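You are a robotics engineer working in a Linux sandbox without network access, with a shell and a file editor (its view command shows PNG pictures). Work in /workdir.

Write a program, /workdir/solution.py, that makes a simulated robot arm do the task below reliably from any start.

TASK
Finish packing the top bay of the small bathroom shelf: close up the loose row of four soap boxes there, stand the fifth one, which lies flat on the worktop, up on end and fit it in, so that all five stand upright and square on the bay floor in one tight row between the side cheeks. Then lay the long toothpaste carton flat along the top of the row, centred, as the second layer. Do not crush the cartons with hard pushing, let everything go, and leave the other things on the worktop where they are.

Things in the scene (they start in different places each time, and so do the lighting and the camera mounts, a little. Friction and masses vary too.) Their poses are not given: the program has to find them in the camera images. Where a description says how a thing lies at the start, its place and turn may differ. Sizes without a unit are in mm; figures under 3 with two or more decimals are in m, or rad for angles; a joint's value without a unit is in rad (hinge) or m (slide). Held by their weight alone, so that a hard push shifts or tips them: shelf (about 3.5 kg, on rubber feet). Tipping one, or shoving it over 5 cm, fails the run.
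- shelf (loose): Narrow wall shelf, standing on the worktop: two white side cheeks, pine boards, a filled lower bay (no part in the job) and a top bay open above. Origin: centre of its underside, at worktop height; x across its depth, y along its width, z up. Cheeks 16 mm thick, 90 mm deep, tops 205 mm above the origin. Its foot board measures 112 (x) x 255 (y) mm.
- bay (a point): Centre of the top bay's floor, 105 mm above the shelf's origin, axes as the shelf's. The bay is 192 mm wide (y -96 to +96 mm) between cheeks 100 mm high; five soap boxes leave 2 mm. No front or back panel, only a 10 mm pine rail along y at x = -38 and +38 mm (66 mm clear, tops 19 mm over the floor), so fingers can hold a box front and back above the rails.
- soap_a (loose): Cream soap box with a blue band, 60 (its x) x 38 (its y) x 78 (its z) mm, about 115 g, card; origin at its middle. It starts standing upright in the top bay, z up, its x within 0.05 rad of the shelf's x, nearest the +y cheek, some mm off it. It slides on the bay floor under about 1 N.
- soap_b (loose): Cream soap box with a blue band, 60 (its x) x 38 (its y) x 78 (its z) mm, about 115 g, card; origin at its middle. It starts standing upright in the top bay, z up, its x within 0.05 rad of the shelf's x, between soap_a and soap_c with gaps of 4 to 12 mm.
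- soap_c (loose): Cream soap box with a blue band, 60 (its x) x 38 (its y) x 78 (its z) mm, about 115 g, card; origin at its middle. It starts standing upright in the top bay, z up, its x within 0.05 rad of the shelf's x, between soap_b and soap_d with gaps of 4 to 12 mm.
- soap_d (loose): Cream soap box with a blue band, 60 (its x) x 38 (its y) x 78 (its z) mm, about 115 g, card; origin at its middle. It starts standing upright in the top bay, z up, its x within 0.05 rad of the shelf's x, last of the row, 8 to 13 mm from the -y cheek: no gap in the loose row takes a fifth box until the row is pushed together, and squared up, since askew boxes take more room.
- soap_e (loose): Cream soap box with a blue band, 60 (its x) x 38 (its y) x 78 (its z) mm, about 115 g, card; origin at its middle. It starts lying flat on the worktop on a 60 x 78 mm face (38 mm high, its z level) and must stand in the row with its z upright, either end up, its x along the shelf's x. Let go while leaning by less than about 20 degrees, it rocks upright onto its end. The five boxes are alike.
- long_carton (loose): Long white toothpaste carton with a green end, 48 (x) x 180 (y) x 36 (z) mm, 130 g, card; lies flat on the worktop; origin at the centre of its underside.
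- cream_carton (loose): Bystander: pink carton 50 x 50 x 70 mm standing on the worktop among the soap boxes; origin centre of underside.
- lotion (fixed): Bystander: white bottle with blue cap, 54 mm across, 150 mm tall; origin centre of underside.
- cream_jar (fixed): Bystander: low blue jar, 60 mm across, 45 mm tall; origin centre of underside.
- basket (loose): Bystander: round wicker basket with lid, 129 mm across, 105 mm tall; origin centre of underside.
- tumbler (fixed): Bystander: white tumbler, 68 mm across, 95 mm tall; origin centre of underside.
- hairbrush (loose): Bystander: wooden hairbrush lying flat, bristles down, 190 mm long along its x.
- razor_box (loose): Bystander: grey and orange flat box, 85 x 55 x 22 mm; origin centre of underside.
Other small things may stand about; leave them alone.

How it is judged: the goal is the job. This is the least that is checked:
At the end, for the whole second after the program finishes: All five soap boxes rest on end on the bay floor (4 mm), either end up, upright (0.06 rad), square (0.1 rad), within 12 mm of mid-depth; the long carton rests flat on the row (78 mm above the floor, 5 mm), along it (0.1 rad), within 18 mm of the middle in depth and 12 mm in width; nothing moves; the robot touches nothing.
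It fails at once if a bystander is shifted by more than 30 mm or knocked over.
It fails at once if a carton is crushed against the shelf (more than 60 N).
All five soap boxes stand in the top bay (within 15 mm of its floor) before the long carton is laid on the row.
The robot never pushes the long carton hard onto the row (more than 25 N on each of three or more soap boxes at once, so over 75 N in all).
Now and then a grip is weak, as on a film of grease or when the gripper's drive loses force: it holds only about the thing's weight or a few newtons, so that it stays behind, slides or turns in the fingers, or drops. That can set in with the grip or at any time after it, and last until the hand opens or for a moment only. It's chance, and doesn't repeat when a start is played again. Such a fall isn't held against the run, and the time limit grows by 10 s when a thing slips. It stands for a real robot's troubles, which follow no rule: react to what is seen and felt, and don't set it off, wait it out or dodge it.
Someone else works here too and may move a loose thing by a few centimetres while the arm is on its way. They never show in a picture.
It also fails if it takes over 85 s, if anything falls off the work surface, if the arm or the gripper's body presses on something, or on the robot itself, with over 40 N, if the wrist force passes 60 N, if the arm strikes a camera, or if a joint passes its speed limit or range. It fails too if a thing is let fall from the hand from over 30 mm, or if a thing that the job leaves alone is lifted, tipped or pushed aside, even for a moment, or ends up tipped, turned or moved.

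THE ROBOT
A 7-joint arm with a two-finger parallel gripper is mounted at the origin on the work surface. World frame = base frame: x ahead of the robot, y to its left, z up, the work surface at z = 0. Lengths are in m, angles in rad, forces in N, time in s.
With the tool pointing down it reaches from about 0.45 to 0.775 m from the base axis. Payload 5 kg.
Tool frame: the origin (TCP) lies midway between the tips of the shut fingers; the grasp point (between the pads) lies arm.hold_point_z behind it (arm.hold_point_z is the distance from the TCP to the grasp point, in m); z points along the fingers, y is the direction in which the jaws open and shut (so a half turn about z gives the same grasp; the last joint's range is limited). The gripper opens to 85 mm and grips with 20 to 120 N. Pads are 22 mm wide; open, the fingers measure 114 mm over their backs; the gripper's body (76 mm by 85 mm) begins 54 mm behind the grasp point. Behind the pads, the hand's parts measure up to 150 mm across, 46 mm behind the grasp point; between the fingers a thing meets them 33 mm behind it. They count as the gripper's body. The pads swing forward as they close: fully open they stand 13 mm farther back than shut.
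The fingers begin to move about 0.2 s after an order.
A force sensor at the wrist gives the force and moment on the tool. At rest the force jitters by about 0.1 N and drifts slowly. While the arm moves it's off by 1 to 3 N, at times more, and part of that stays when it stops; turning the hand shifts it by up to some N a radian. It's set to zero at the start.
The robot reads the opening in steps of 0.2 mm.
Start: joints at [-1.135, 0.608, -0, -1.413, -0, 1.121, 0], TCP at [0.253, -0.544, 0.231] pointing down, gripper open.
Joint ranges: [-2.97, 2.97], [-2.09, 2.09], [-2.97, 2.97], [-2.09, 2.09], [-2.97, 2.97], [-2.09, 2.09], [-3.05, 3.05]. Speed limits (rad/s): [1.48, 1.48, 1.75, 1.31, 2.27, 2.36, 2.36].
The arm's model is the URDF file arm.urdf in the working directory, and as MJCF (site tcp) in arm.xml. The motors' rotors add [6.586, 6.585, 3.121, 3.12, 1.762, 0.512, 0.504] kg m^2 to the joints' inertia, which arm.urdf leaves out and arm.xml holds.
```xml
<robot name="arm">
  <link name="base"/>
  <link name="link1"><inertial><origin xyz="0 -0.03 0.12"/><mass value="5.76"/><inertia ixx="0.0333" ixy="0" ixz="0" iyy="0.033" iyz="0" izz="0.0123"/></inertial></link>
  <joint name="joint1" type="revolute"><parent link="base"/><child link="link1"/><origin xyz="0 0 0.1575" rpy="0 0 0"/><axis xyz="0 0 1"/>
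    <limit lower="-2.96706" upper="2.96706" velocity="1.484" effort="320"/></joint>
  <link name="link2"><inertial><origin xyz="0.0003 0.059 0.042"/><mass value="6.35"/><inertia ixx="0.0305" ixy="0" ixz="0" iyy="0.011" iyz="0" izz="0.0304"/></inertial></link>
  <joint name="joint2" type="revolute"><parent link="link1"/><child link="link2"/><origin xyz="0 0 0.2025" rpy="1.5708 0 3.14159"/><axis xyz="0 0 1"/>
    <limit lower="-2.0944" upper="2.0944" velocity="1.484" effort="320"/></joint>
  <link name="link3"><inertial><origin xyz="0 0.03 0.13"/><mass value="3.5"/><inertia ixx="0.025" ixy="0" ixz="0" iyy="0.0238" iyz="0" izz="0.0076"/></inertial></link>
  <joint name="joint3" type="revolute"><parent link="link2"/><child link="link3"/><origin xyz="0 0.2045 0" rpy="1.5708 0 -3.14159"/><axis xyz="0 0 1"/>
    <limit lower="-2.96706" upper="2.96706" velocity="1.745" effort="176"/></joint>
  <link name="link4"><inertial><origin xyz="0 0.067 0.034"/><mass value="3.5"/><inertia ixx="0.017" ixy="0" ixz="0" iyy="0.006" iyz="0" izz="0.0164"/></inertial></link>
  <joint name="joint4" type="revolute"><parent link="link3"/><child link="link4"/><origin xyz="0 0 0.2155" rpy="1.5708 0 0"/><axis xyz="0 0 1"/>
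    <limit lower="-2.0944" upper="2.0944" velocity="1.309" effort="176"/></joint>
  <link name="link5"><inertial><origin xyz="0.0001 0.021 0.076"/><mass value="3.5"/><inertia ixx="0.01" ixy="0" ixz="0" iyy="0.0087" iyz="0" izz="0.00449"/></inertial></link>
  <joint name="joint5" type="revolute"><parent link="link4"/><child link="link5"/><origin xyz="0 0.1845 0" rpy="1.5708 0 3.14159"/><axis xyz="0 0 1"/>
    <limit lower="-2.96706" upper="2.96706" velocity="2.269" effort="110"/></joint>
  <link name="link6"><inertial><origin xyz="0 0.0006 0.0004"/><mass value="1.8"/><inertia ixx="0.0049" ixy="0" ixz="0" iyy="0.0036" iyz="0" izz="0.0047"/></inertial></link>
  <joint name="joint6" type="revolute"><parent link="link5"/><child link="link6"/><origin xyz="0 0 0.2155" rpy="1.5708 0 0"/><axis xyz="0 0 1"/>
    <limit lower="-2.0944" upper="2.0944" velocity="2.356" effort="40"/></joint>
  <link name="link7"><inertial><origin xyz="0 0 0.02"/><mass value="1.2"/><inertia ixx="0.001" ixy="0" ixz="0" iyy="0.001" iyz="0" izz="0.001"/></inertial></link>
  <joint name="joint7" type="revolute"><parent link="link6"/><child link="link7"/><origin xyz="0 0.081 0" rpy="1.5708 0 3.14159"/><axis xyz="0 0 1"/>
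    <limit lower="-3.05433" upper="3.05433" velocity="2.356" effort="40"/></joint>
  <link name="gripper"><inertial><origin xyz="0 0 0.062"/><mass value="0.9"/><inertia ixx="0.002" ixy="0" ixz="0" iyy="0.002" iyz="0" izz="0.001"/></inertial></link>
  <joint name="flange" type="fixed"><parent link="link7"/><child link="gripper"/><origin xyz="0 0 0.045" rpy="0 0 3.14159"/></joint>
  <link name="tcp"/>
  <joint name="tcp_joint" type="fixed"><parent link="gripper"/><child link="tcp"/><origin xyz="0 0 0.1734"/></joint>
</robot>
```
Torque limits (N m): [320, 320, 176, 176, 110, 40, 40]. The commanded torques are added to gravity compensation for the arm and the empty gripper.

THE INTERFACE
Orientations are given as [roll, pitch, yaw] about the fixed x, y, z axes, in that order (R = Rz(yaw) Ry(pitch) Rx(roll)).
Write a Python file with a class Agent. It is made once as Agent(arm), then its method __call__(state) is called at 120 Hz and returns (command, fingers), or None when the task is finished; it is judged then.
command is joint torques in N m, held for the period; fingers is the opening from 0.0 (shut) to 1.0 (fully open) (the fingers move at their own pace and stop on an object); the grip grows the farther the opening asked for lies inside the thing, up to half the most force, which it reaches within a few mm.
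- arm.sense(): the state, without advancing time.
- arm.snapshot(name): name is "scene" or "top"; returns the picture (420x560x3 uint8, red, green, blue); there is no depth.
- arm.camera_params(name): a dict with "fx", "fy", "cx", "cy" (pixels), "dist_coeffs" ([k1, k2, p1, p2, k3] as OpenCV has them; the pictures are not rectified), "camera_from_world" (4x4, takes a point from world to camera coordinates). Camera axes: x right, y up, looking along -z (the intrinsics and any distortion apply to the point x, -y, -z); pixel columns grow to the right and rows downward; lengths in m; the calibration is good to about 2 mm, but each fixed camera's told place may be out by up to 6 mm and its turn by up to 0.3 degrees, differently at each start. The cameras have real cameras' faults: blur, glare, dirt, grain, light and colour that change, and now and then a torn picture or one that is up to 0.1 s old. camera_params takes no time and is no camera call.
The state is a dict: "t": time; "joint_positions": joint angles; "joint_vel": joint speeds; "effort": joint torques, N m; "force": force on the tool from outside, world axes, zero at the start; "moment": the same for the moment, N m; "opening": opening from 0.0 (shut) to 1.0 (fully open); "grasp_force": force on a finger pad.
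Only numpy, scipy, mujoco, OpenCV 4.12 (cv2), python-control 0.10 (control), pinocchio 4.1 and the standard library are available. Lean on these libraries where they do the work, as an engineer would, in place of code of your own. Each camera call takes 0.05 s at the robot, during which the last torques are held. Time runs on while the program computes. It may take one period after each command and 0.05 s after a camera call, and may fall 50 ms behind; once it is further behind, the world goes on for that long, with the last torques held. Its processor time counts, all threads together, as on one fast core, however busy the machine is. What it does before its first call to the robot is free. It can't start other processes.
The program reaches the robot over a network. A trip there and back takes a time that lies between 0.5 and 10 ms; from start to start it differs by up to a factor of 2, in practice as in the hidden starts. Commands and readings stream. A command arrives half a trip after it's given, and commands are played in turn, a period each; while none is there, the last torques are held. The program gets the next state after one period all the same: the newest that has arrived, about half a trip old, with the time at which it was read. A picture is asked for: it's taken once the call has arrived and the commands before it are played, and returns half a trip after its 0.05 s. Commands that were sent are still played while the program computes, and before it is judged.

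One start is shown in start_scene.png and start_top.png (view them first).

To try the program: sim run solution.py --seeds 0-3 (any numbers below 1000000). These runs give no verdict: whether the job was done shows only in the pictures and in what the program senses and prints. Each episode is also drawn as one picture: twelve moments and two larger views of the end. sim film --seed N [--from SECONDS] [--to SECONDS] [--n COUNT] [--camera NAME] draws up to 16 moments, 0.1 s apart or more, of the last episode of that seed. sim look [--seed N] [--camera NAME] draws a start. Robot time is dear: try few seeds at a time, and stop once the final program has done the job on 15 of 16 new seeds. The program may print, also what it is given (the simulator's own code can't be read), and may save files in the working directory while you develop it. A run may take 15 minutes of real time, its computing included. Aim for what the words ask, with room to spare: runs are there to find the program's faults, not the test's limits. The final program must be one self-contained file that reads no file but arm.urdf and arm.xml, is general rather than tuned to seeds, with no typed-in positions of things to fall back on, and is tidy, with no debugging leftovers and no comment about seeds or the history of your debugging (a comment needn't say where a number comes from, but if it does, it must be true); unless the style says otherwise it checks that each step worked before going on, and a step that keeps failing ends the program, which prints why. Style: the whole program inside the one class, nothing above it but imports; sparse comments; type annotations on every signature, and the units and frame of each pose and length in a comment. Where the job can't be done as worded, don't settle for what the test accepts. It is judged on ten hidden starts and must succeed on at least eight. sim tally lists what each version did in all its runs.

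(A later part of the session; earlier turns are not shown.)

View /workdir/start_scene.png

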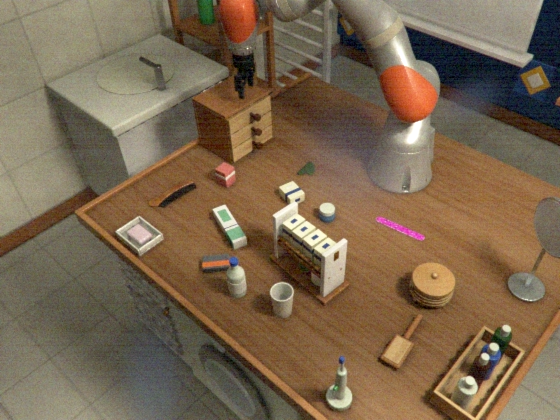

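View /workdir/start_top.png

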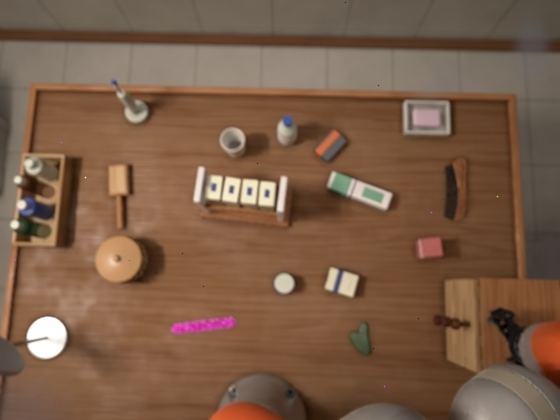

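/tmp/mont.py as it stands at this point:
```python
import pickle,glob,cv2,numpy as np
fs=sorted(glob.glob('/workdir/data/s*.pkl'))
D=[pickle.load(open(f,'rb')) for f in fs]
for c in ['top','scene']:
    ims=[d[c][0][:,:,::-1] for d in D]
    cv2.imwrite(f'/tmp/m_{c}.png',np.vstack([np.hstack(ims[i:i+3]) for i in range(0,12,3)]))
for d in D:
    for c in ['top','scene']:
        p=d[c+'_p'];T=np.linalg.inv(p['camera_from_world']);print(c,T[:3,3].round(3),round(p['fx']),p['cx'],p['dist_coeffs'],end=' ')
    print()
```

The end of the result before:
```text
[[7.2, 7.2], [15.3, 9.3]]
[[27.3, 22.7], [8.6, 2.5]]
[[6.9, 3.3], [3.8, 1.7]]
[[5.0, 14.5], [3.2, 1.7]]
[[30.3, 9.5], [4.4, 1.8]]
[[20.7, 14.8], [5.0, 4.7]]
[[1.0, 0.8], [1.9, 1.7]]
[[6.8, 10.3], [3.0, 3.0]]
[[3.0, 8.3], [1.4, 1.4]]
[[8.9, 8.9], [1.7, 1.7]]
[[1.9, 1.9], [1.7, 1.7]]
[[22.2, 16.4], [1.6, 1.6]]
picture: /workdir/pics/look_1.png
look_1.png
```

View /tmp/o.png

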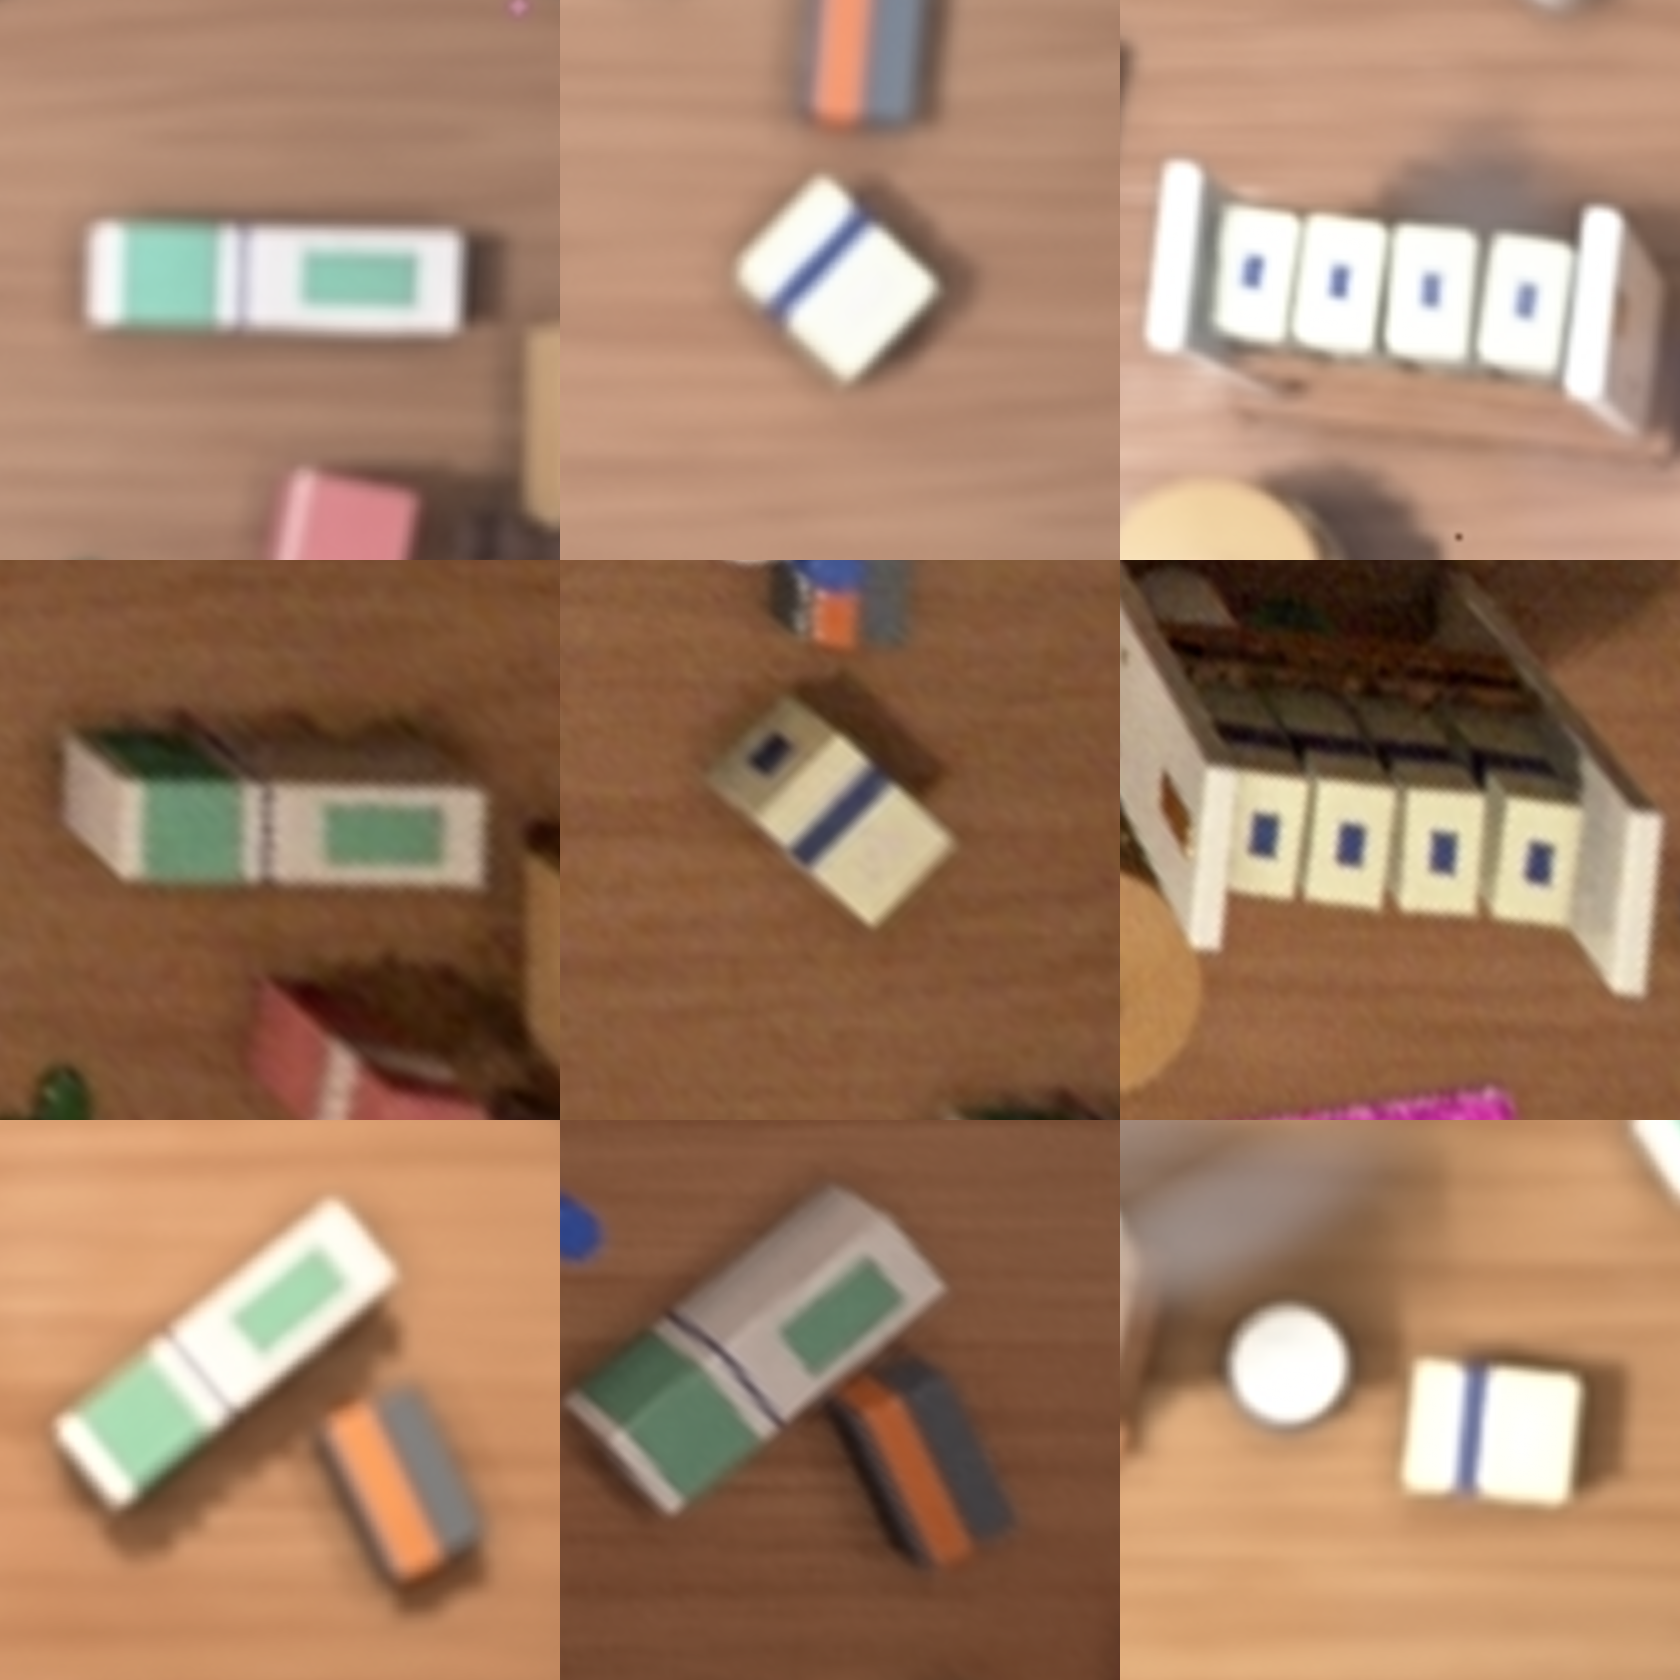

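```bash
cd /workdir; cat > probe2.py <<'E'
import numpy as np, pickle, pinocchio as pin
class Agent:
    def __init__(s, arm):
        s.arm=arm; s.m=pin.buildModelFromUrdf('arm.urdf'); s.m.armature[:]=[6.586,6.585,3.121,3.12,1.762,.512,.504]
        s.m.gravity.setZero(); s.d=s.m.createData(); s.log=[]; s.I=np.zeros(7); s.k=0; s.q0=None
    def __call__(s, st):
        if s.q0 is None: s.q0=st['joint_positions'].copy()
        t=s.k/120; s.k+=1
        segs=[(0.1,1.0,[0,-.25,0,0,0,.1,0]),(1.2,1.6,[.8,.1,.2,.2,.5,.2,1.0]),(3.3,2.0,[.05,.04,-.04,.04,-.05,-.05,-.05])]
        def ref(t):
            q=s.q0.copy();v=np.zeros(7);a=np.zeros(7)
            for t0,T,d in segs:
                u=np.clip((t-t0)/T,0,1);d=np.array(d)
                q+=d*(10*u**3-15*u**4+6*u**5);v+=d*30*u*u*(1-u)**2/T;a+=d*60*u*(1-u)*(1-2*u)/T/T
            return q,v,a
        q,v,a=ref(t); qo,vo,_=ref(t-0.012)
        e=qo-st['joint_positions'];ev=vo-st['joint_vel']
        s.I+=e/120
        w=20
        fb=w*w*e+1.6*w*ev+w*w*5*s.I
        tau=pin.rnea(s.m,s.d,q,v,a+fb).copy()
        ff=pin.rnea(s.m,s.d,q,v,a).copy()
        g=1.0 if t<5.4 else 0.0 if t<6.6 else 1.0
        s.log.append(dict(st,tau=tau,ff=ff,e=e,v=v,tk=t))
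        if t>7.6:
            pickle.dump(s.log,open('data/ident.pkl','wb')); return None
        return tau,g
E
sim run probe2.py --seeds 0; cat > /tmp/p.py <<'E'
import pickle,numpy as np,matplotlib.pyplot as P
L=pickle.load(open('/workdir/data/ident.pkl','rb'));g=lambda k:np.array([l[k] for l in L]);t=g('t')
f,a=P.subplots(4,3,figsize=(18,13));a=a.ravel()
for j in range(7): a[j].plot(g('joint_vel')[:,j],(g('tau')-g('ff'))[:,j],'.-',lw=.3,ms=2)
a[7].plot(t,g('e')*1e3);a[8].plot(t,g('force'));a[9].plot(t,g('moment'));a[10].plot(t,g('opening'));a[11].plot(t,t-g('tk'))
P.tight_layout();P.savefig('/tmp/p.png',dpi=80)
E
python /tmp/p.py
```

View /tmp/p.png

```text
seed 0: ran (8.91 s)
  peaks (forces smoothed over 0.04 s; joint_speed as a share of its limit): {'wrist_N': 2.96, 'joint_speed': 0.63}
seed 0 drawn, picture: /workdir/pics/film_13_0.png
1 run
```

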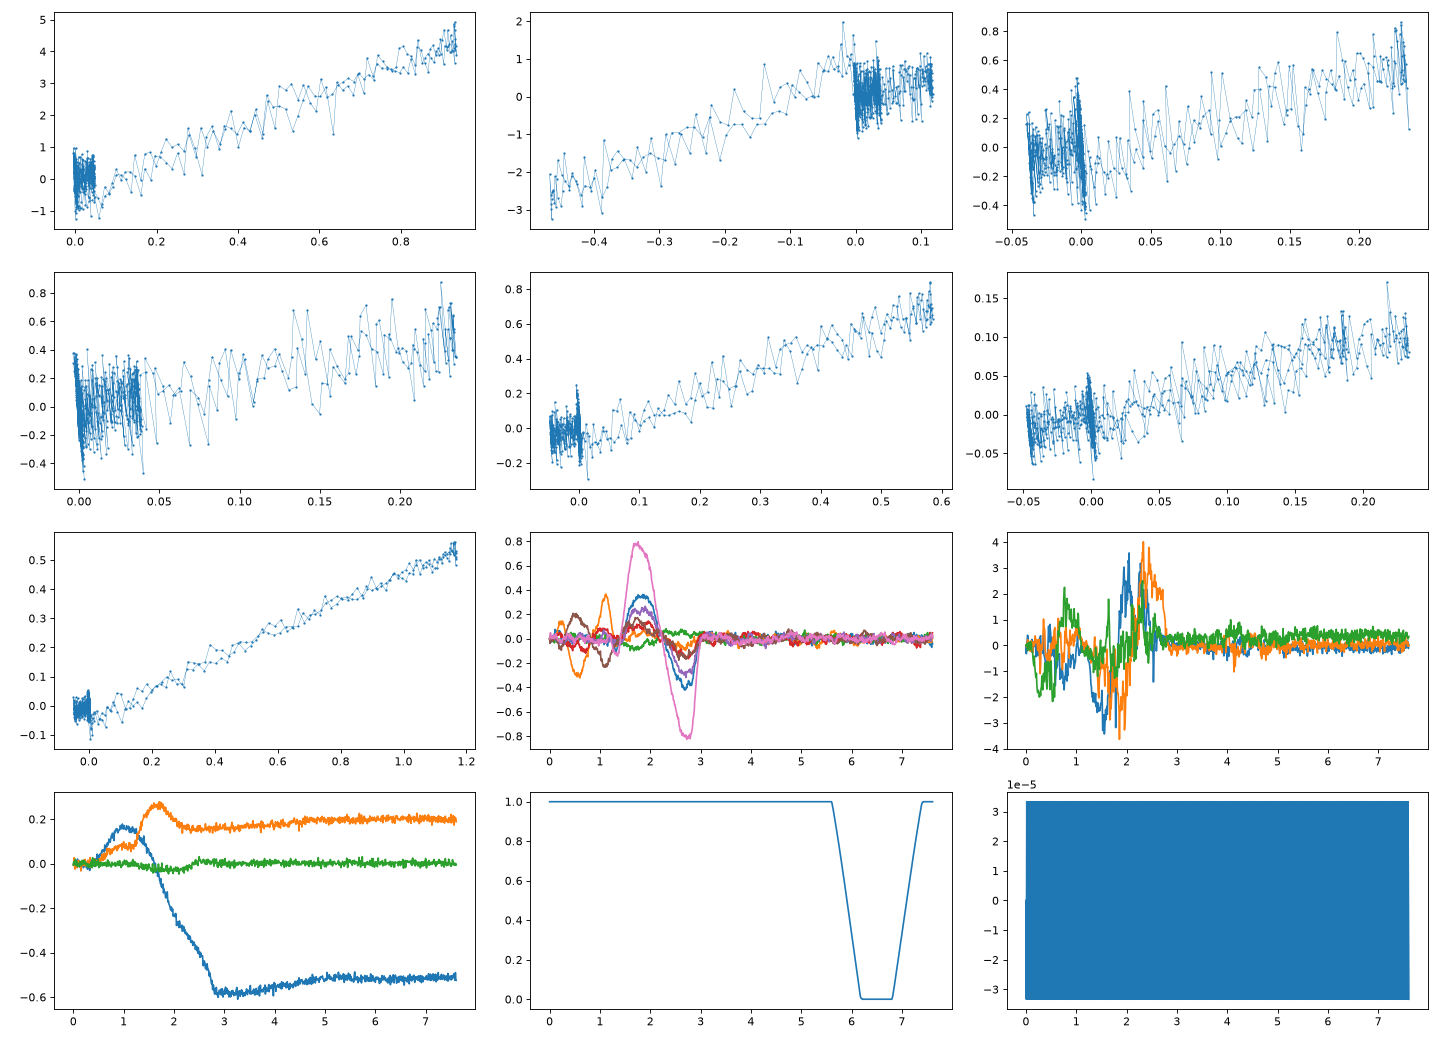

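```bash
cd /workdir; mkdir -p parts; cat > parts/a_head.py <<'E'
from collections.abc import Callable, Generator
from itertools import product
from typing import Any

import cv2
import numpy as np
import pinocchio as pin
from scipy.interpolate import CubicSpline


class Agent:
    """Packs the top bay: stands the fifth box up, closes the row, fits the box, adds the carton.

    Lengths are in m, angles in rad, forces in N, times in s. A pose is a pin.SE3 in the world
    frame unless its comment names another. A hand pose has the tool's axes and its origin at the
    grasp point; the poses of the boxes and of the carton have their origin at the middle.
    """

    DT = 1 / 120
    X, Y, Z = np.eye(3)
    CAMERAS = ("top", "scene")

    SOAP = np.array([0.060, 0.038, 0.078])  # m, box frame
    CARTON = np.array([0.048, 0.180, 0.036])  # m, carton frame
    FLOOR, ROW_TOP, CHEEK_TOP = 0.105, 0.183, 0.205  # m, shelf z
    HALF_BAY = 0.096  # m, shelf y
    LOOSE_ROW = (0.073, 0.027, -0.020, -0.0665)  # m, shelf y of the boxes as the task describes it

    # Paints as log ratios to the worktop: brightness, blue over red, green over red.
    PAINT = {"cream": (0.8, 0.50, 0.36), "white": (0.8, 0.70, 0.36),
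             "blue": (-0.3, 1.25, 0.42), "green": (0.35, 0.90, 0.75)}
    BLUR = {"top": 1.2, "scene": 0.7}  # pixels
    SEEN = 0.5  # least match score of a thing that is really there

E
cat > parts/c_vision.py <<'E'
    # ---------------------------------------------------------------- geometry and models

    @staticmethod
    def _pose(x: float = 0.0, y: float = 0.0, z: float = 0.0, yaw: float = 0.0) -> pin.SE3:
        # m and rad, in the frame of the pose that this one is multiplied onto
        return pin.SE3(pin.rpy.rpyToMatrix(0.0, 0.0, yaw), np.array([x, y, z], float))

    @staticmethod
    def _turn(vector: np.ndarray) -> pin.SE3:
        # vector: rotation vector, rad
        return pin.SE3(pin.exp3(np.asarray(vector, float)), np.zeros(3))

    @staticmethod
    def _shift(pose: pin.SE3, by: np.ndarray) -> pin.SE3:
        # by: m, world
        return pin.SE3(pose.rotation, pose.translation + by)

    @staticmethod
    def _block(centre: tuple, size: tuple | np.ndarray, paint: str,
               faces: range | tuple = range(6)) -> list:
        """Faces (+x, -x, +y, -y, +z, -z) of a block as (corners, normal, paint); m, body frame."""
        quads = []
        for face in faces:
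            n, u, v = np.roll(np.eye(3), -(face // 2), axis=0) * (-1) ** face
            corners = np.array([n + u + v, n + u - v, n - u - v, n - u + v])
            quads.append((np.add(centre, corners * size / 2), n, paint))
        return quads

    def _build_models(self) -> None:
        # m, each in its body's frame; print is listed after the faces that it lies on
        block = self._block
        self.soap_model = (block((0, 0, 0), self.SOAP, "cream")
                           + block((0, 0, 0.011), (0.060, 0.038, 0.012), "blue", range(4))
                           + block((0, 0, 0), (0.021, 0.013, 0.078), "blue", (4,)))
        self.carton_model = (block((0, 0, 0), self.CARTON, "white")
                             + block((0, 0.055, 0), (0.048, 0.049, 0.036), "green", (0, 1, 4, 5))
                             + block((0, 0.018, 0), (0.048, 0.003, 0.036), "blue", (0, 1, 4, 5))
                             + block((0, -0.040, 0), (0.029, 0.059, 0.036), "green", (4,)))
        self.cheek_model = block((0, 0, 0.175), (0.090, 0.016, 0.060), "white")
        self.shelf_hull = np.array([(x * 0.047, y * 0.114, z * self.CHEEK_TOP)
                                    for x, y, z in product((-1, 1), (-1, 1), (0, 1))])

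    def _shelf_parts(self, shelf: pin.SE3, row: np.ndarray | tuple) -> list:
        # row: m, shelf y of each box
        cheeks = [(self.cheek_model, shelf * self._pose(y=s * (self.HALF_BAY + 0.008)))
                  for s in (-1, 1)]
        middle = self.FLOOR + self.SOAP[2] / 2
        return cheeks + [(self.soap_model, shelf * self._pose(y=y, z=middle)) for y in row]

    # ---------------------------------------------------------------- vision

    def _read_cameras(self) -> None:
        self.cams = {}
        for name in self.CAMERAS:
            p = self.arm.camera_params(name)
            k = np.array([[p["fx"], 0, p["cx"]], [0, p["fy"], p["cy"]], [0, 0, 1]])
            extrinsic = np.asarray(p["camera_from_world"], float)
            self.cams[name] = {
                "K": k, "dist": np.asarray(p["dist_coeffs"], float), "blur": self.BLUR[name],
                "P": k @ np.diag([1, -1, -1]) @ extrinsic[:3],  # world (m) to pixels
                "eye": np.linalg.inv(extrinsic)[:3, 3]}  # m, world

    @staticmethod
    def _correct_camera(cam: dict, by: np.ndarray) -> None:
        # by: m, world; added to everything that this camera sees
        cam["P"][:, 3] -= cam["P"][:, :3] @ by
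        cam["eye"] = cam["eye"] + by

    @staticmethod
    def _project(matrix: np.ndarray, points: np.ndarray) -> np.ndarray:
        # points: m, world; returns pixels
        h = points @ matrix[:, :3].T + matrix[:, 3]
        return h[..., :2] / h[..., 2:]

    def _develop(self, cam: dict, frames: list, q: np.ndarray) -> None:
        """Merges frames into one picture, its paint features and the mask of the arm."""
        frames = [f.astype(np.float32) for f in frames]
        level = np.mean([f[::4, ::4].mean() for f in frames])
        a, b, c = (f * np.float32(level / max(f[::4, ::4].mean(), 1.0)) for f in frames)
        median = np.maximum(np.minimum(a, b), np.minimum(np.maximum(a, b), c))
        image = cam["image"] = cv2.undistort(median, cam["K"], cam["dist"])

        ground = np.mgrid[0.3:0.75:20j, -0.4:0.4:30j, 0:0:1j].reshape(3, -1).T  # m, world
        u, v = self._project(cam["P"], ground).astype(int).clip(0, (559, 419)).T
        wood = np.median(image[v, u], axis=0)
        logs = cv2.log(cv2.GaussianBlur(image, (0, 0), 0.6) + np.float32(0.08 * wood.mean() + 1))
        logs -= np.median(logs[v, u], axis=0)
        cam["paint"] = cv2.transform(logs, np.array([[1 / 3] * 3, [-1, 0, 1], [-1, 1, 0]]))

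        pin.framesForwardKinematics(self.model, self.data, q)
        hand = self.data.oMf[self.tcp] * self._pose(z=-self.hold_z)
        joints = [self.data.oMi[j].translation for j in (1, 2, 4, 6)]
        flange, palm = (hand.act(-self.Z * d) for d in (0.15, 0.07))  # m, world
        limbs = [(*joints[0:2], 0.10), (*joints[1:3], 0.09), (*joints[2:4], 0.08),
                 (joints[3], flange, 0.055), (flange, palm, 0.042)]
        for side in (-self.Y, self.Y):
            knuckle = hand.act(0.05 * side - 0.046 * self.Z)
            limbs += [(palm, knuckle, 0.02), (knuckle, hand.act(0.045 * side), 0.013)]
        cam["arm"] = np.zeros(image.shape[:2], np.uint8)
        for start, end, radius in limbs:
            ends = self._project(cam["P"], np.array([start, end])).round().astype(int).tolist()
            distance = np.linalg.norm((start + end) / 2 - cam["eye"])
            cv2.line(cam["arm"], *ends, 1, int(2 * radius * cam["K"][0, 0] / distance))

    def _hidden(self, cam: dict, behind_shelf: bool) -> np.ndarray:
        mask = cam["arm"].copy()
        if behind_shelf:
            hull = self.shelf_hull @ self.shelf.rotation.T + self.shelf.translation
            outline = cv2.convexHull(self._project(cam["P"], hull).round().astype(np.int32))
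            cv2.fillConvexPoly(mask, outline, 1)
        return mask > 0

    def _faces(self, parts: list, matrix: np.ndarray, eye: np.ndarray) -> list:
        """Faces that look at the eye, far ones first, as (pixels, paint, normal in the world)."""
        distance = [np.linalg.norm((pose.translation - eye)[:2]) for _, pose in parts]
        faces = []
        for i in np.argsort(distance)[::-1]:
            quads, pose = parts[i]
            corners = np.array([q[0] for q in quads]) @ pose.rotation.T + pose.translation
            normals = np.array([q[1] for q in quads]) @ pose.rotation.T
            facing = np.einsum("ij,ij->i", eye - corners[:, 0], normals) > 0
            pixels = self._project(matrix, corners)
            faces += [(pixels[k], quads[k][2], normals[k]) for k in np.flatnonzero(facing)]
        return faces

    @staticmethod
    def _paint_faces(faces: list, colours: list, corner: np.ndarray, size: np.ndarray,
                     ground: tuple = (0, 0, 0)) -> np.ndarray:
        """Draws faces smoothly into the window at corner, of size (pixels)."""
        fine = 4
        canvas = np.empty((size[1] * fine, size[0] * fine, 3), np.float32)
        cv2.rectangle(canvas, (0, 0), canvas.shape[1::-1], tuple(map(float, ground)), -1)
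        for (pixels, _, _), colour in zip(faces, colours):
            points = (((pixels - corner + 0.5) * fine - 0.5) * 16).round().astype(np.int32)
            cv2.fillConvexPoly(canvas, points, tuple(map(float, colour)), shift=4)
        return cv2.resize(canvas, size.tolist(), interpolation=cv2.INTER_AREA)

    def _search(self, parts: list, centre: np.ndarray, radius: float, yaws: np.ndarray,
                behind_shelf: bool) -> tuple[float, pin.SE3]:
        """Best match of parts, turned by yaws and slid over the worktop, and that placement.

        centre: m, world, z at the top of the parts; radius: m.
        """
        cell = 0.004 if radius > 0.1 else 0.003  # m
        n = int(radius / cell)
        weight = np.float32([0.6, 1.0, 1.2])
        views = []
        for cam in self.cams.values():
            visible = ~self._hidden(cam, behind_shelf)
            views.append((cam, cam["paint"] * weight * visible[..., None], np.float32(visible)))
        best = (-1.0, self._pose())
        for yaw in yaws:
            frame = self._pose(centre[0], centre[1], 0.0, yaw)
            placed = [(model, frame * pose) for model, pose in parts]
            plane = np.vstack([np.c_[frame.rotation[:, :2] * cell, centre], self.Z])
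            total, support = 0.0, 0.0
            for cam, paint, visible in views:
                homography = cam["P"] @ plane
                faces = self._faces(placed, np.linalg.solve(homography, cam["P"]), cam["eye"])
                pixels = np.vstack([f[0] for f in faces if f[2][2] > 0.5])
                corner = np.floor(pixels.min(0) - 0.009 / cell).astype(int)
                size = np.ceil(pixels.max(0) + 0.009 / cell).astype(int) - corner + 1
                colours = [np.add(self.PAINT[p], (0.55 * (up[2] - 1), 0, 0)) * weight
                           for _, p, up in faces]
                template = cv2.GaussianBlur(self._paint_faces(faces, colours, corner, size),
                                            (0, 0), 0.8)
                warp = homography @ np.c_[np.eye(3, 2), np.r_[corner - n, 1]]
                flat, shown = (cv2.warpPerspective(a, warp, (size + 2 * n).tolist(),
                                                   flags=cv2.INTER_LINEAR | cv2.WARP_INVERSE_MAP)
                               for a in (paint, visible))
                share = cv2.blur(shown, size.tolist(), anchor=(0, 0))[:2 * n + 1, :2 * n + 1]
                match = cv2.matchTemplate(flat, template, cv2.TM_CCOEFF_NORMED)
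                total = total + np.nan_to_num(match).clip(-1, 1) * share ** 2
                support = support + share ** 2
            _, score, _, at = cv2.minMaxLoc(total / np.maximum(support, 0.3))
            if score > best[0]:
                best = (score, frame * self._pose((at[0] - n) * cell, (at[1] - n) * cell))
        return best

    def _fit(self, build: Callable[[np.ndarray], list], steps: list, cameras: tuple,
             behind_shelf: bool) -> np.ndarray:
        """Parameters of build at which its drawn parts best match the pictures.

        steps: for each parameter, the change (m or rad) that moves the parts by about 1.5 mm.
        """
        steps = np.array(steps)
        params = np.zeros(len(steps))
        hidden = {name: self._hidden(self.cams[name], behind_shelf) for name in cameras}
        for _ in range(6):
            normal, gradient = 0.1 * np.eye(len(steps)), np.zeros(len(steps))
            for name in cameras:
                jacobian, residual = self._linearise(build, params, steps, self.cams[name],
                                                     hidden[name])
                normal += jacobian.T @ jacobian
                gradient += jacobian.T @ residual
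            change = np.linalg.solve(normal, gradient).clip(-2.5, 2.5)
            params += change * steps
            if np.abs(change).max() < 0.15:
                break
        return params

    def _linearise(self, build: Callable[[np.ndarray], list], params: np.ndarray,
                   steps: np.ndarray, cam: dict,
                   hidden: np.ndarray) -> tuple[np.ndarray, np.ndarray]:
        """Weighted Jacobian and residual of one picture, with each face's colour fitted freely."""
        faces = self._faces(build(params), cam["P"], cam["eye"])
        tops = [f for f in faces if f[2][2] > 0.5]
        pixels = np.vstack([f[0] for f in tops])
        corner = np.maximum(np.floor(pixels.min(0)).astype(int) - 7, 0)
        size = np.minimum(np.ceil(pixels.max(0)).astype(int) + 8, hidden.shape[::-1]) - corner
        nothing = np.zeros((0, len(steps))), np.zeros(0)
        if size.min() < 8:
            return nothing
        window = np.s_[corner[1]:corner[1] + size[1], corner[0]:corner[0] + size[0]]
        near = self._paint_faces(tops, [(1, 1, 1)] * len(tops), corner, size)[..., 0] > 0.3
        use = (cv2.dilate(np.uint8(near), np.ones((7, 7), np.uint8)) > 0) & ~hidden[window]
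        if use.sum() < 100:
            return nothing

        def key(face: tuple) -> tuple:
            return face[1], *face[2].round(0)

        def draw(shown: list, palette: dict, ground: tuple = (0, 0, 0)) -> np.ndarray:
            colours = [palette.get(key(f), ground) for f in shown]
            picture = self._paint_faces(shown, colours, corner, size, ground)
            return cv2.GaussianBlur(picture, (0, 0), cam["blur"])

        keys = sorted({key(f) for f in faces})
        cover = np.hstack([draw(faces, dict(zip(keys[i:i + 3], np.eye(3))))[use]
                           for i in range(0, len(keys), 3)])[:, :len(keys)]
        cover = np.c_[cover, np.ones(len(cover))]
        seen = (cam["image"][window][use] / 255.0) ** 1.6
        ridge = np.diag([0.05] * len(keys) + [0.0])
        colours = np.linalg.solve(cover.T @ cover + ridge, cover.T @ seen)
        palette = dict(zip(keys, colours[:-1] + colours[-1]))
        drawn = draw(faces, palette, colours[-1])

        # Two further terms take up a wrong blur and the swelling of overexposed faces.
        slope = np.hypot(cv2.Sobel(drawn, -1, 1, 0), cv2.Sobel(drawn, -1, 0, 1))
        columns = [draw(self._faces(build(params + s), cam["P"], cam["eye"]), palette, colours[-1])
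                   - drawn for s in np.diag(steps)] + [cv2.Laplacian(drawn, -1), slope]
        full = np.c_[np.stack([c[use].ravel() for c in columns], 1), np.kron(cover, np.eye(3))]
        residual = (seen - drawn[use]).ravel()
        spread = 1.5 * np.median(np.abs(residual)) + 1e-4
        weight = 1 / np.sqrt(spread ** 2 + (residual / 3) ** 2)
        full, residual = full * weight[:, None], residual * weight
        jacobian, rest = full[:, :len(steps)], full[:, len(steps):]
        taken = np.linalg.solve(rest.T @ rest + 1e-6 * np.eye(rest.shape[1]), rest.T @ jacobian)
        return jacobian - rest @ taken, residual

    def _fit_shelf(self, shelf: pin.SE3, row: np.ndarray,
                   cameras: tuple) -> tuple[pin.SE3, np.ndarray]:
        # row: m, shelf y of each box
        def build(p: np.ndarray) -> list:
            return self._shelf_parts(shelf * self._pose(p[0], p[1], 0.0, p[2]), row + p[3:] - p[1])

        p = self._fit(build, [0.0015, 0.0015, 0.015] + [0.0015] * len(row), cameras, False)
        return shelf * self._pose(p[0], p[1], 0.0, p[2]), row + p[3:] - p[1]

    def _survey_shelf(self) -> bool:
        """Finds the shelf anywhere in reach and makes the two cameras agree on it."""
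        row = np.array(self.LOOSE_ROW)
        parts = self._shelf_parts(self._pose(), row)
        centre = np.array([0.55, 0.0, self.ROW_TOP + 0.01])  # m, world: middle of the arm's reach
        _, shelf = self._search(parts, centre, 0.36, np.arange(-0.9, 0.91, 0.1), False)
        both, views = self.cams, {}
        for name in self.CAMERAS:
            self.cams = {name: both[name]}
            yaws = pin.rpy.matrixToRpy(shelf.rotation)[2] + np.arange(-0.09, 0.1, 0.03)
            _, guess = self._search(parts, shelf.translation + self.Z * centre[2], 0.021, yaws, False)
            views[name] = self._fit_shelf(guess, row, (name,))
        self.cams = both
        self.views = views
        (top, row), (scene, _) = views["top"], views["scene"]
        gap = scene.translation - top.translation  # m, world
        if np.linalg.norm(gap) > 0.03:
            return False
        self._correct_camera(both["top"], 0.35 * gap)
        self._correct_camera(both["scene"], -0.65 * gap)
        self.shelf, self.row = self._fit_shelf(self._shift(top, 0.35 * gap), row, self.CAMERAS)
        return self._track_shelf()

    def _track_shelf(self) -> bool:
        """Follows the shelf if it was moved, and updates where the boxes stand in it."""
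        centre = self.shelf.translation + self.Z * (self.ROW_TOP + 0.01)
        yaws = pin.rpy.matrixToRpy(self.shelf.rotation)[2] + np.arange(-0.3, 0.31, 0.05)
        score, guess = self._search(self._shelf_parts(self._pose(), self.row), centre, 0.06, yaws,
                                    False)
        self.score = score
        if score < self.SEEN:
            return False
        self.shelf, self.row = self._fit_shelf(guess, self.row, self.CAMERAS)
        return True

    def _find(self, model: list, rests: list, near: pin.SE3 | None = None) -> tuple[float, pin.SE3]:
        """Match score and pose of a thing on the worktop, near a former pose or anywhere in reach.

        rests: the poses in which it may lie, each over the world's origin.
        """
        results = []
        for rest in rests:
            top = 2 * rest.translation[2]  # m, world z
            if near is None:
                _, guess = self._search([(model, rest)], np.array([0.5, -0.1, top]), 0.4,
                                        np.arange(0, 2 * np.pi, np.pi / 16), True)
                radius, turns = 0.021, np.r_[-0.2:0.21:0.1, np.pi - 0.2:np.pi + 0.21:0.1]
            else:
                guess, radius, turns = near * rest.inverse(), 0.066, np.arange(-0.6, 0.61, 0.1)
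            yaws = pin.rpy.matrixToRpy(guess.rotation)[2] + turns
            centre = np.r_[guess.translation[:2], top]
            results.append((*self._search([(model, rest)], centre, radius, yaws, True), rest))
        score, frame, rest = results[int(np.argmax([r[0] for r in results]))]

        def build(p: np.ndarray) -> list:
            return [(model, frame * self._pose(p[0], p[1], 0.0, p[2]) * rest)]

        self.build = build
        return score, build(self._fit(build, [0.0015, 0.0015, 0.03], self.CAMERAS, True))[0][1]

E
cat > /tmp/vt.py <<'E'
import sys,pickle,glob,time,cv2,numpy as np,pinocchio as pin
cv2.setNumThreads(1)
exec(open('/workdir/parts/a_head.py').read()+open('/workdir/parts/c_vision.py').read())
class Arm:
    def __init__(s,d): s.d=d
    def camera_params(s,n): return s.d[n+'_p']
def mk(d):
    a=Agent();a.arm=Arm(d);a.model=pin.buildModelFromUrdf('/workdir/arm.urdf');a.data=a.model.createData();a.tcp=a.model.getFrameId('tcp');a.hold_z=.0187
    a._build_models();a._read_cameras()
    for c in a.CAMERAS:a._develop(a.cams[c],d[c],d['st']['joint_positions'])
    return a
def xy(p,r=None):
    if r is not None:p=p*r.inverse()
    return np.r_[p.translation[:2]*1e3,pin.rpy.matrixToRpy(p.rotation)[2]*1e3]
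def crop(a,c,parts,h):
    cam=a.cams[c];F=a._faces(parts,cam['P'],cam['eye']);m=np.vstack([f[0] for f in F]).mean(0).astype(int)-h;s=280/(2*h)
    im=cam['image'][m[1]:m[1]+2*h,m[0]:m[0]+2*h];im=cv2.resize((im*255/im.max()).astype('u1')[:,:,::-1],(280,280),interpolation=cv2.INTER_CUBIC)
    for f in F:
        if f[2][2]>.5:cv2.polylines(im,[(((f[0]-m+.5)*s-.5)*16).astype('i')],True,(0,0,255),1,cv2.LINE_AA,4)
    return im
if __name__=='__main__':
  np.set_printoptions(precision=1,suppress=True,linewidth=200);rows=[]
  for f in sorted(glob.glob('/workdir/data/s*.pkl')):
    t0=time.process_time();a=mk(pickle.load(open(f,'rb')));t1=time.process_time()
    ok=a._survey_shelf();t2=time.process_time()
    print('shelf',ok,round(a.score,2),xy(a.shelf),xy(a.views['scene'][0])-xy(a.views['top'][0]),a.row*1e3,(a.views['scene'][1]-a.views['top'][1])*1e3,round(t1-t0,2),round(t2-t1,2))
    ims=[crop(a,c,a._shelf_parts(a.shelf,a.row),56) for c in a.CAMERAS]
    for m,r in [(a.soap_model,a._pose(z=.019)*a._turn(a.X*np.pi/2)),(a.carton_model,a._pose(z=.018))]:
        t0=time.process_time();s,p=a._find(m,[r]);t1=time.process_time()
        v=[xy(a.build(a._fit(a.build,[.0015,.0015,.03],(c,),True))[0][1],r) for c in a.CAMERAS]
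        t2=time.process_time();s2,p2=a._find(m,[r],p);t3=time.process_time()
        print('    ',round(s,2),xy(p,r),v[1]-v[0],xy(p2,r)-xy(p,r),round(t1-t0,2),round(t3-t2,2))
        ims+=[crop(a,c,[(m,p)],28 if m is a.soap_model else 40) for c in a.CAMERAS]
    rows.append(np.hstack(ims))
  cv2.imwrite('/tmp/v1.png',np.vstack(rows[:6]));cv2.imwrite('/tmp/v2.png',np.vstack(rows[6:]))
E
OMP_NUM_THREADS=1 python /tmp/vt.py
```

View /tmp/v2.png

```text
shelf True 0.84 [ 466.3  151.4 -241.7] [-4.7 -0.2  8.1] [ 71.6  26.  -23.2 -67. ] [ 0.8 -1.6 -1.2 -1.4] 0.05 0.43
     0.92 [ 395.5 -145.6 3039.5] [ 1.8 -0.3 13.7] [0.2 0.  0.9] 0.37 0.04
     0.94 [ 588.1 -305.8  612.3] [ 1.8  1.1 -1.3] [ 0.1 -0.1  1. ] 0.38 0.05
shelf True 0.84 [ 680.    80.9 -209.5] [-4.7 -3.   4.2] [ 70.4  25.4 -19.6 -64.3] [-0.1 -0.6 -1.4 -2.1] 0.03 0.4
     0.89 [ 602.3 -280.4 2220. ] [ 0.3 -5.   5.7] [ 0.1 -0.1 -1.3] 0.35 0.05
     0.87 [ 468.8 -256.5  260.6] [-1.2 -5.5  2.6] [-0.   0.2 -0.1] 0.4 0.05
shelf True 0.79 [630.4 183.6  42.7] [2.1 4.3 4. ] [ 69.4  22.3 -21.8 -66.9] [-0.6 -1.  -1.4 -1.5] 0.02 0.48
     0.9 [ 510.1 -361.4 2184.5] [0.3 0.5 6.1] [-0.   0.1 -1.9] 0.35 0.05
     0.92 [ 337.8 -293.6  160.5] [ 1.3 -0.2  2.4] [ 0.1 -0.  -0.3] 0.4 0.05
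shelf True 0.84 [ 533.4  231.7 -200.4] [-7.2  5.   9.1] [ 71.   25.3 -21.1 -67. ] [-1.6 -1.9 -1.8 -2. ] 0.03 0.45
     0.91 [ 444.6 -208.5 3029.1] [ 0.8  1.3 -1.5] [ 0.1 -0.   0.7] 0.37 0.04
     0.92 [ 548.4 -427.8  128.3] [1.8 3.3 2.3] [ 0.  -0.  -0.2] 0.41 0.05
shelf True 0.89 [546.7 294.2 222.7] [12.2 -2.4  4.7] [ 69.8  23.1 -19.9 -66.8] [-1.2 -0.7 -0.8 -0.5] 0.03 0.45
     0.91 [ 401.7 -196.  2979.9] [ 1.3 -0.4  2.9] [ 0.1 -0.   0.3] 0.38 0.04
     0.91 [ 550.4 -234.4 -328.5] [ 1.6 -0.5  4.8] [ 0.  -0.  -0.6] 0.4 0.05
shelf True 0.87 [ 545.3  227.7 -103.7] [-0.2 -3.8 13.8] [ 68.8  26.1 -20.1 -67.5] [ 1.2 -1.5 -1.5 -1.9] 0.03 0.44
     0.9 [ 603.6 -208.2 2386.3] [ 2.2 -5.   8.7] [-0.4  0.2  0.2] 0.35 0.05
     0.9 [ 411.1 -370.   -29.1] [ 1.8 -7.7  6.3] [ 0.  -0.  -0.4] 0.36 0.06
shelf True 0.87 [ 488.6  229.7 -131.2] [-4.5  5.7 -3.3] [ 72.4  24.8 -21.1 -65.4] [-0.1 -0.7 -0.7 -1.2] 0.01 0.43
     0.89 [ 434.8 -337.4 2034.8] [-3.9 -1.6 -0.2] [-0.   0.   1.2] 0.35 0.05
     0.92 [ 665.8 -222.3  689.9] [ -1.   -0.7 -12.9] [-0.2 -0.3 -0.6] 0.35 0.05
shelf True 0.83 [617.5 134.5 -66.4] [ 4.3 -2.4  5.7] [ 71.7  24.1 -18.8 -67.2] [-0.4 -0.7 -0.7 -0.9] 0.01 0.35
     0.92 [ 435.3 -249.9 2512.7] [ 2.6 -0.3 -4.1] [-0.1  0.   1.6] 0.33 0.04
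     0.92 [ 542.2 -313.    81.8] [1.2 0.4 0.5] [ 0.1 -0.  -1.1] 0.38 0.05
shelf True 0.81 [631.9 217.8 135.5] [ 7.6  0.7 -4.9] [ 72.2  26.  -21.  -65. ] [-1.  -1.5 -1.8 -1.7] 0.01 0.41
     0.79 [ 447.1 -145.8 2878.3] [ 1.7 -1.7 -6.2] [ 0.2 -0.1 -1.3] 0.38 0.05
     0.91 [ 511.1 -385.3 -363.2] [  0.8  -3.4 -10.5] [-0.1  0.1  2.8] 0.39 0.06
shelf True 0.85 [492.9 223.7 135.2] [-8.4  1.8 14.5] [ 70.6  23.6 -21.  -66.8] [ 2.4 -1.  -2.5 -1.4] 0.02 0.5
     0.89 [ 633.  -291.7 3066.5] [3.  1.9 7.9] [-0.1  0.  -3.5] 0.36 0.04
     0.92 [ 466.3 -245.7  125.7] [ 3.7  1.  -3.6] [ 0.  -0.2 -0.7] 0.36 0.05
shelf True 0.77 [ 544.6   64.3 -174.3] [5.4 6.5 7.7] [ 68.4  25.7 -20.3 -65.8] [-0.8 -3.2 -1.7 -1.7] 0.03 0.42
     0.9 [  642.7  -287.7 -3070.4] [ 0.5 -1.4  5.3] [0.  0.  0.8] 0.36 0.04
     0.77 [ 409.8 -217.8  -39.5] [ 1.2 -1.1  2.1] [-0.1 -0.1  2.5] 0.39 0.05
shelf True 0.79 [ 609.5   29.7 -228.6] [ 7.3 -6.6  7.7] [ 73.2  25.8 -22.  -66.7] [-1.2 -1.1 -0.5 -1.3] 0.03 0.42
     0.83 [ 542.1 -274.  2735.2] [ 0.2 -2.1  4.3] [-0.  -0.   1.8] 0.37 0.04
     0.79 [ 374.1 -352.7 -342.1] [ 0.5 -1.8  2.1] [-0.1 -0.   2.3] 0.39 0.06
```

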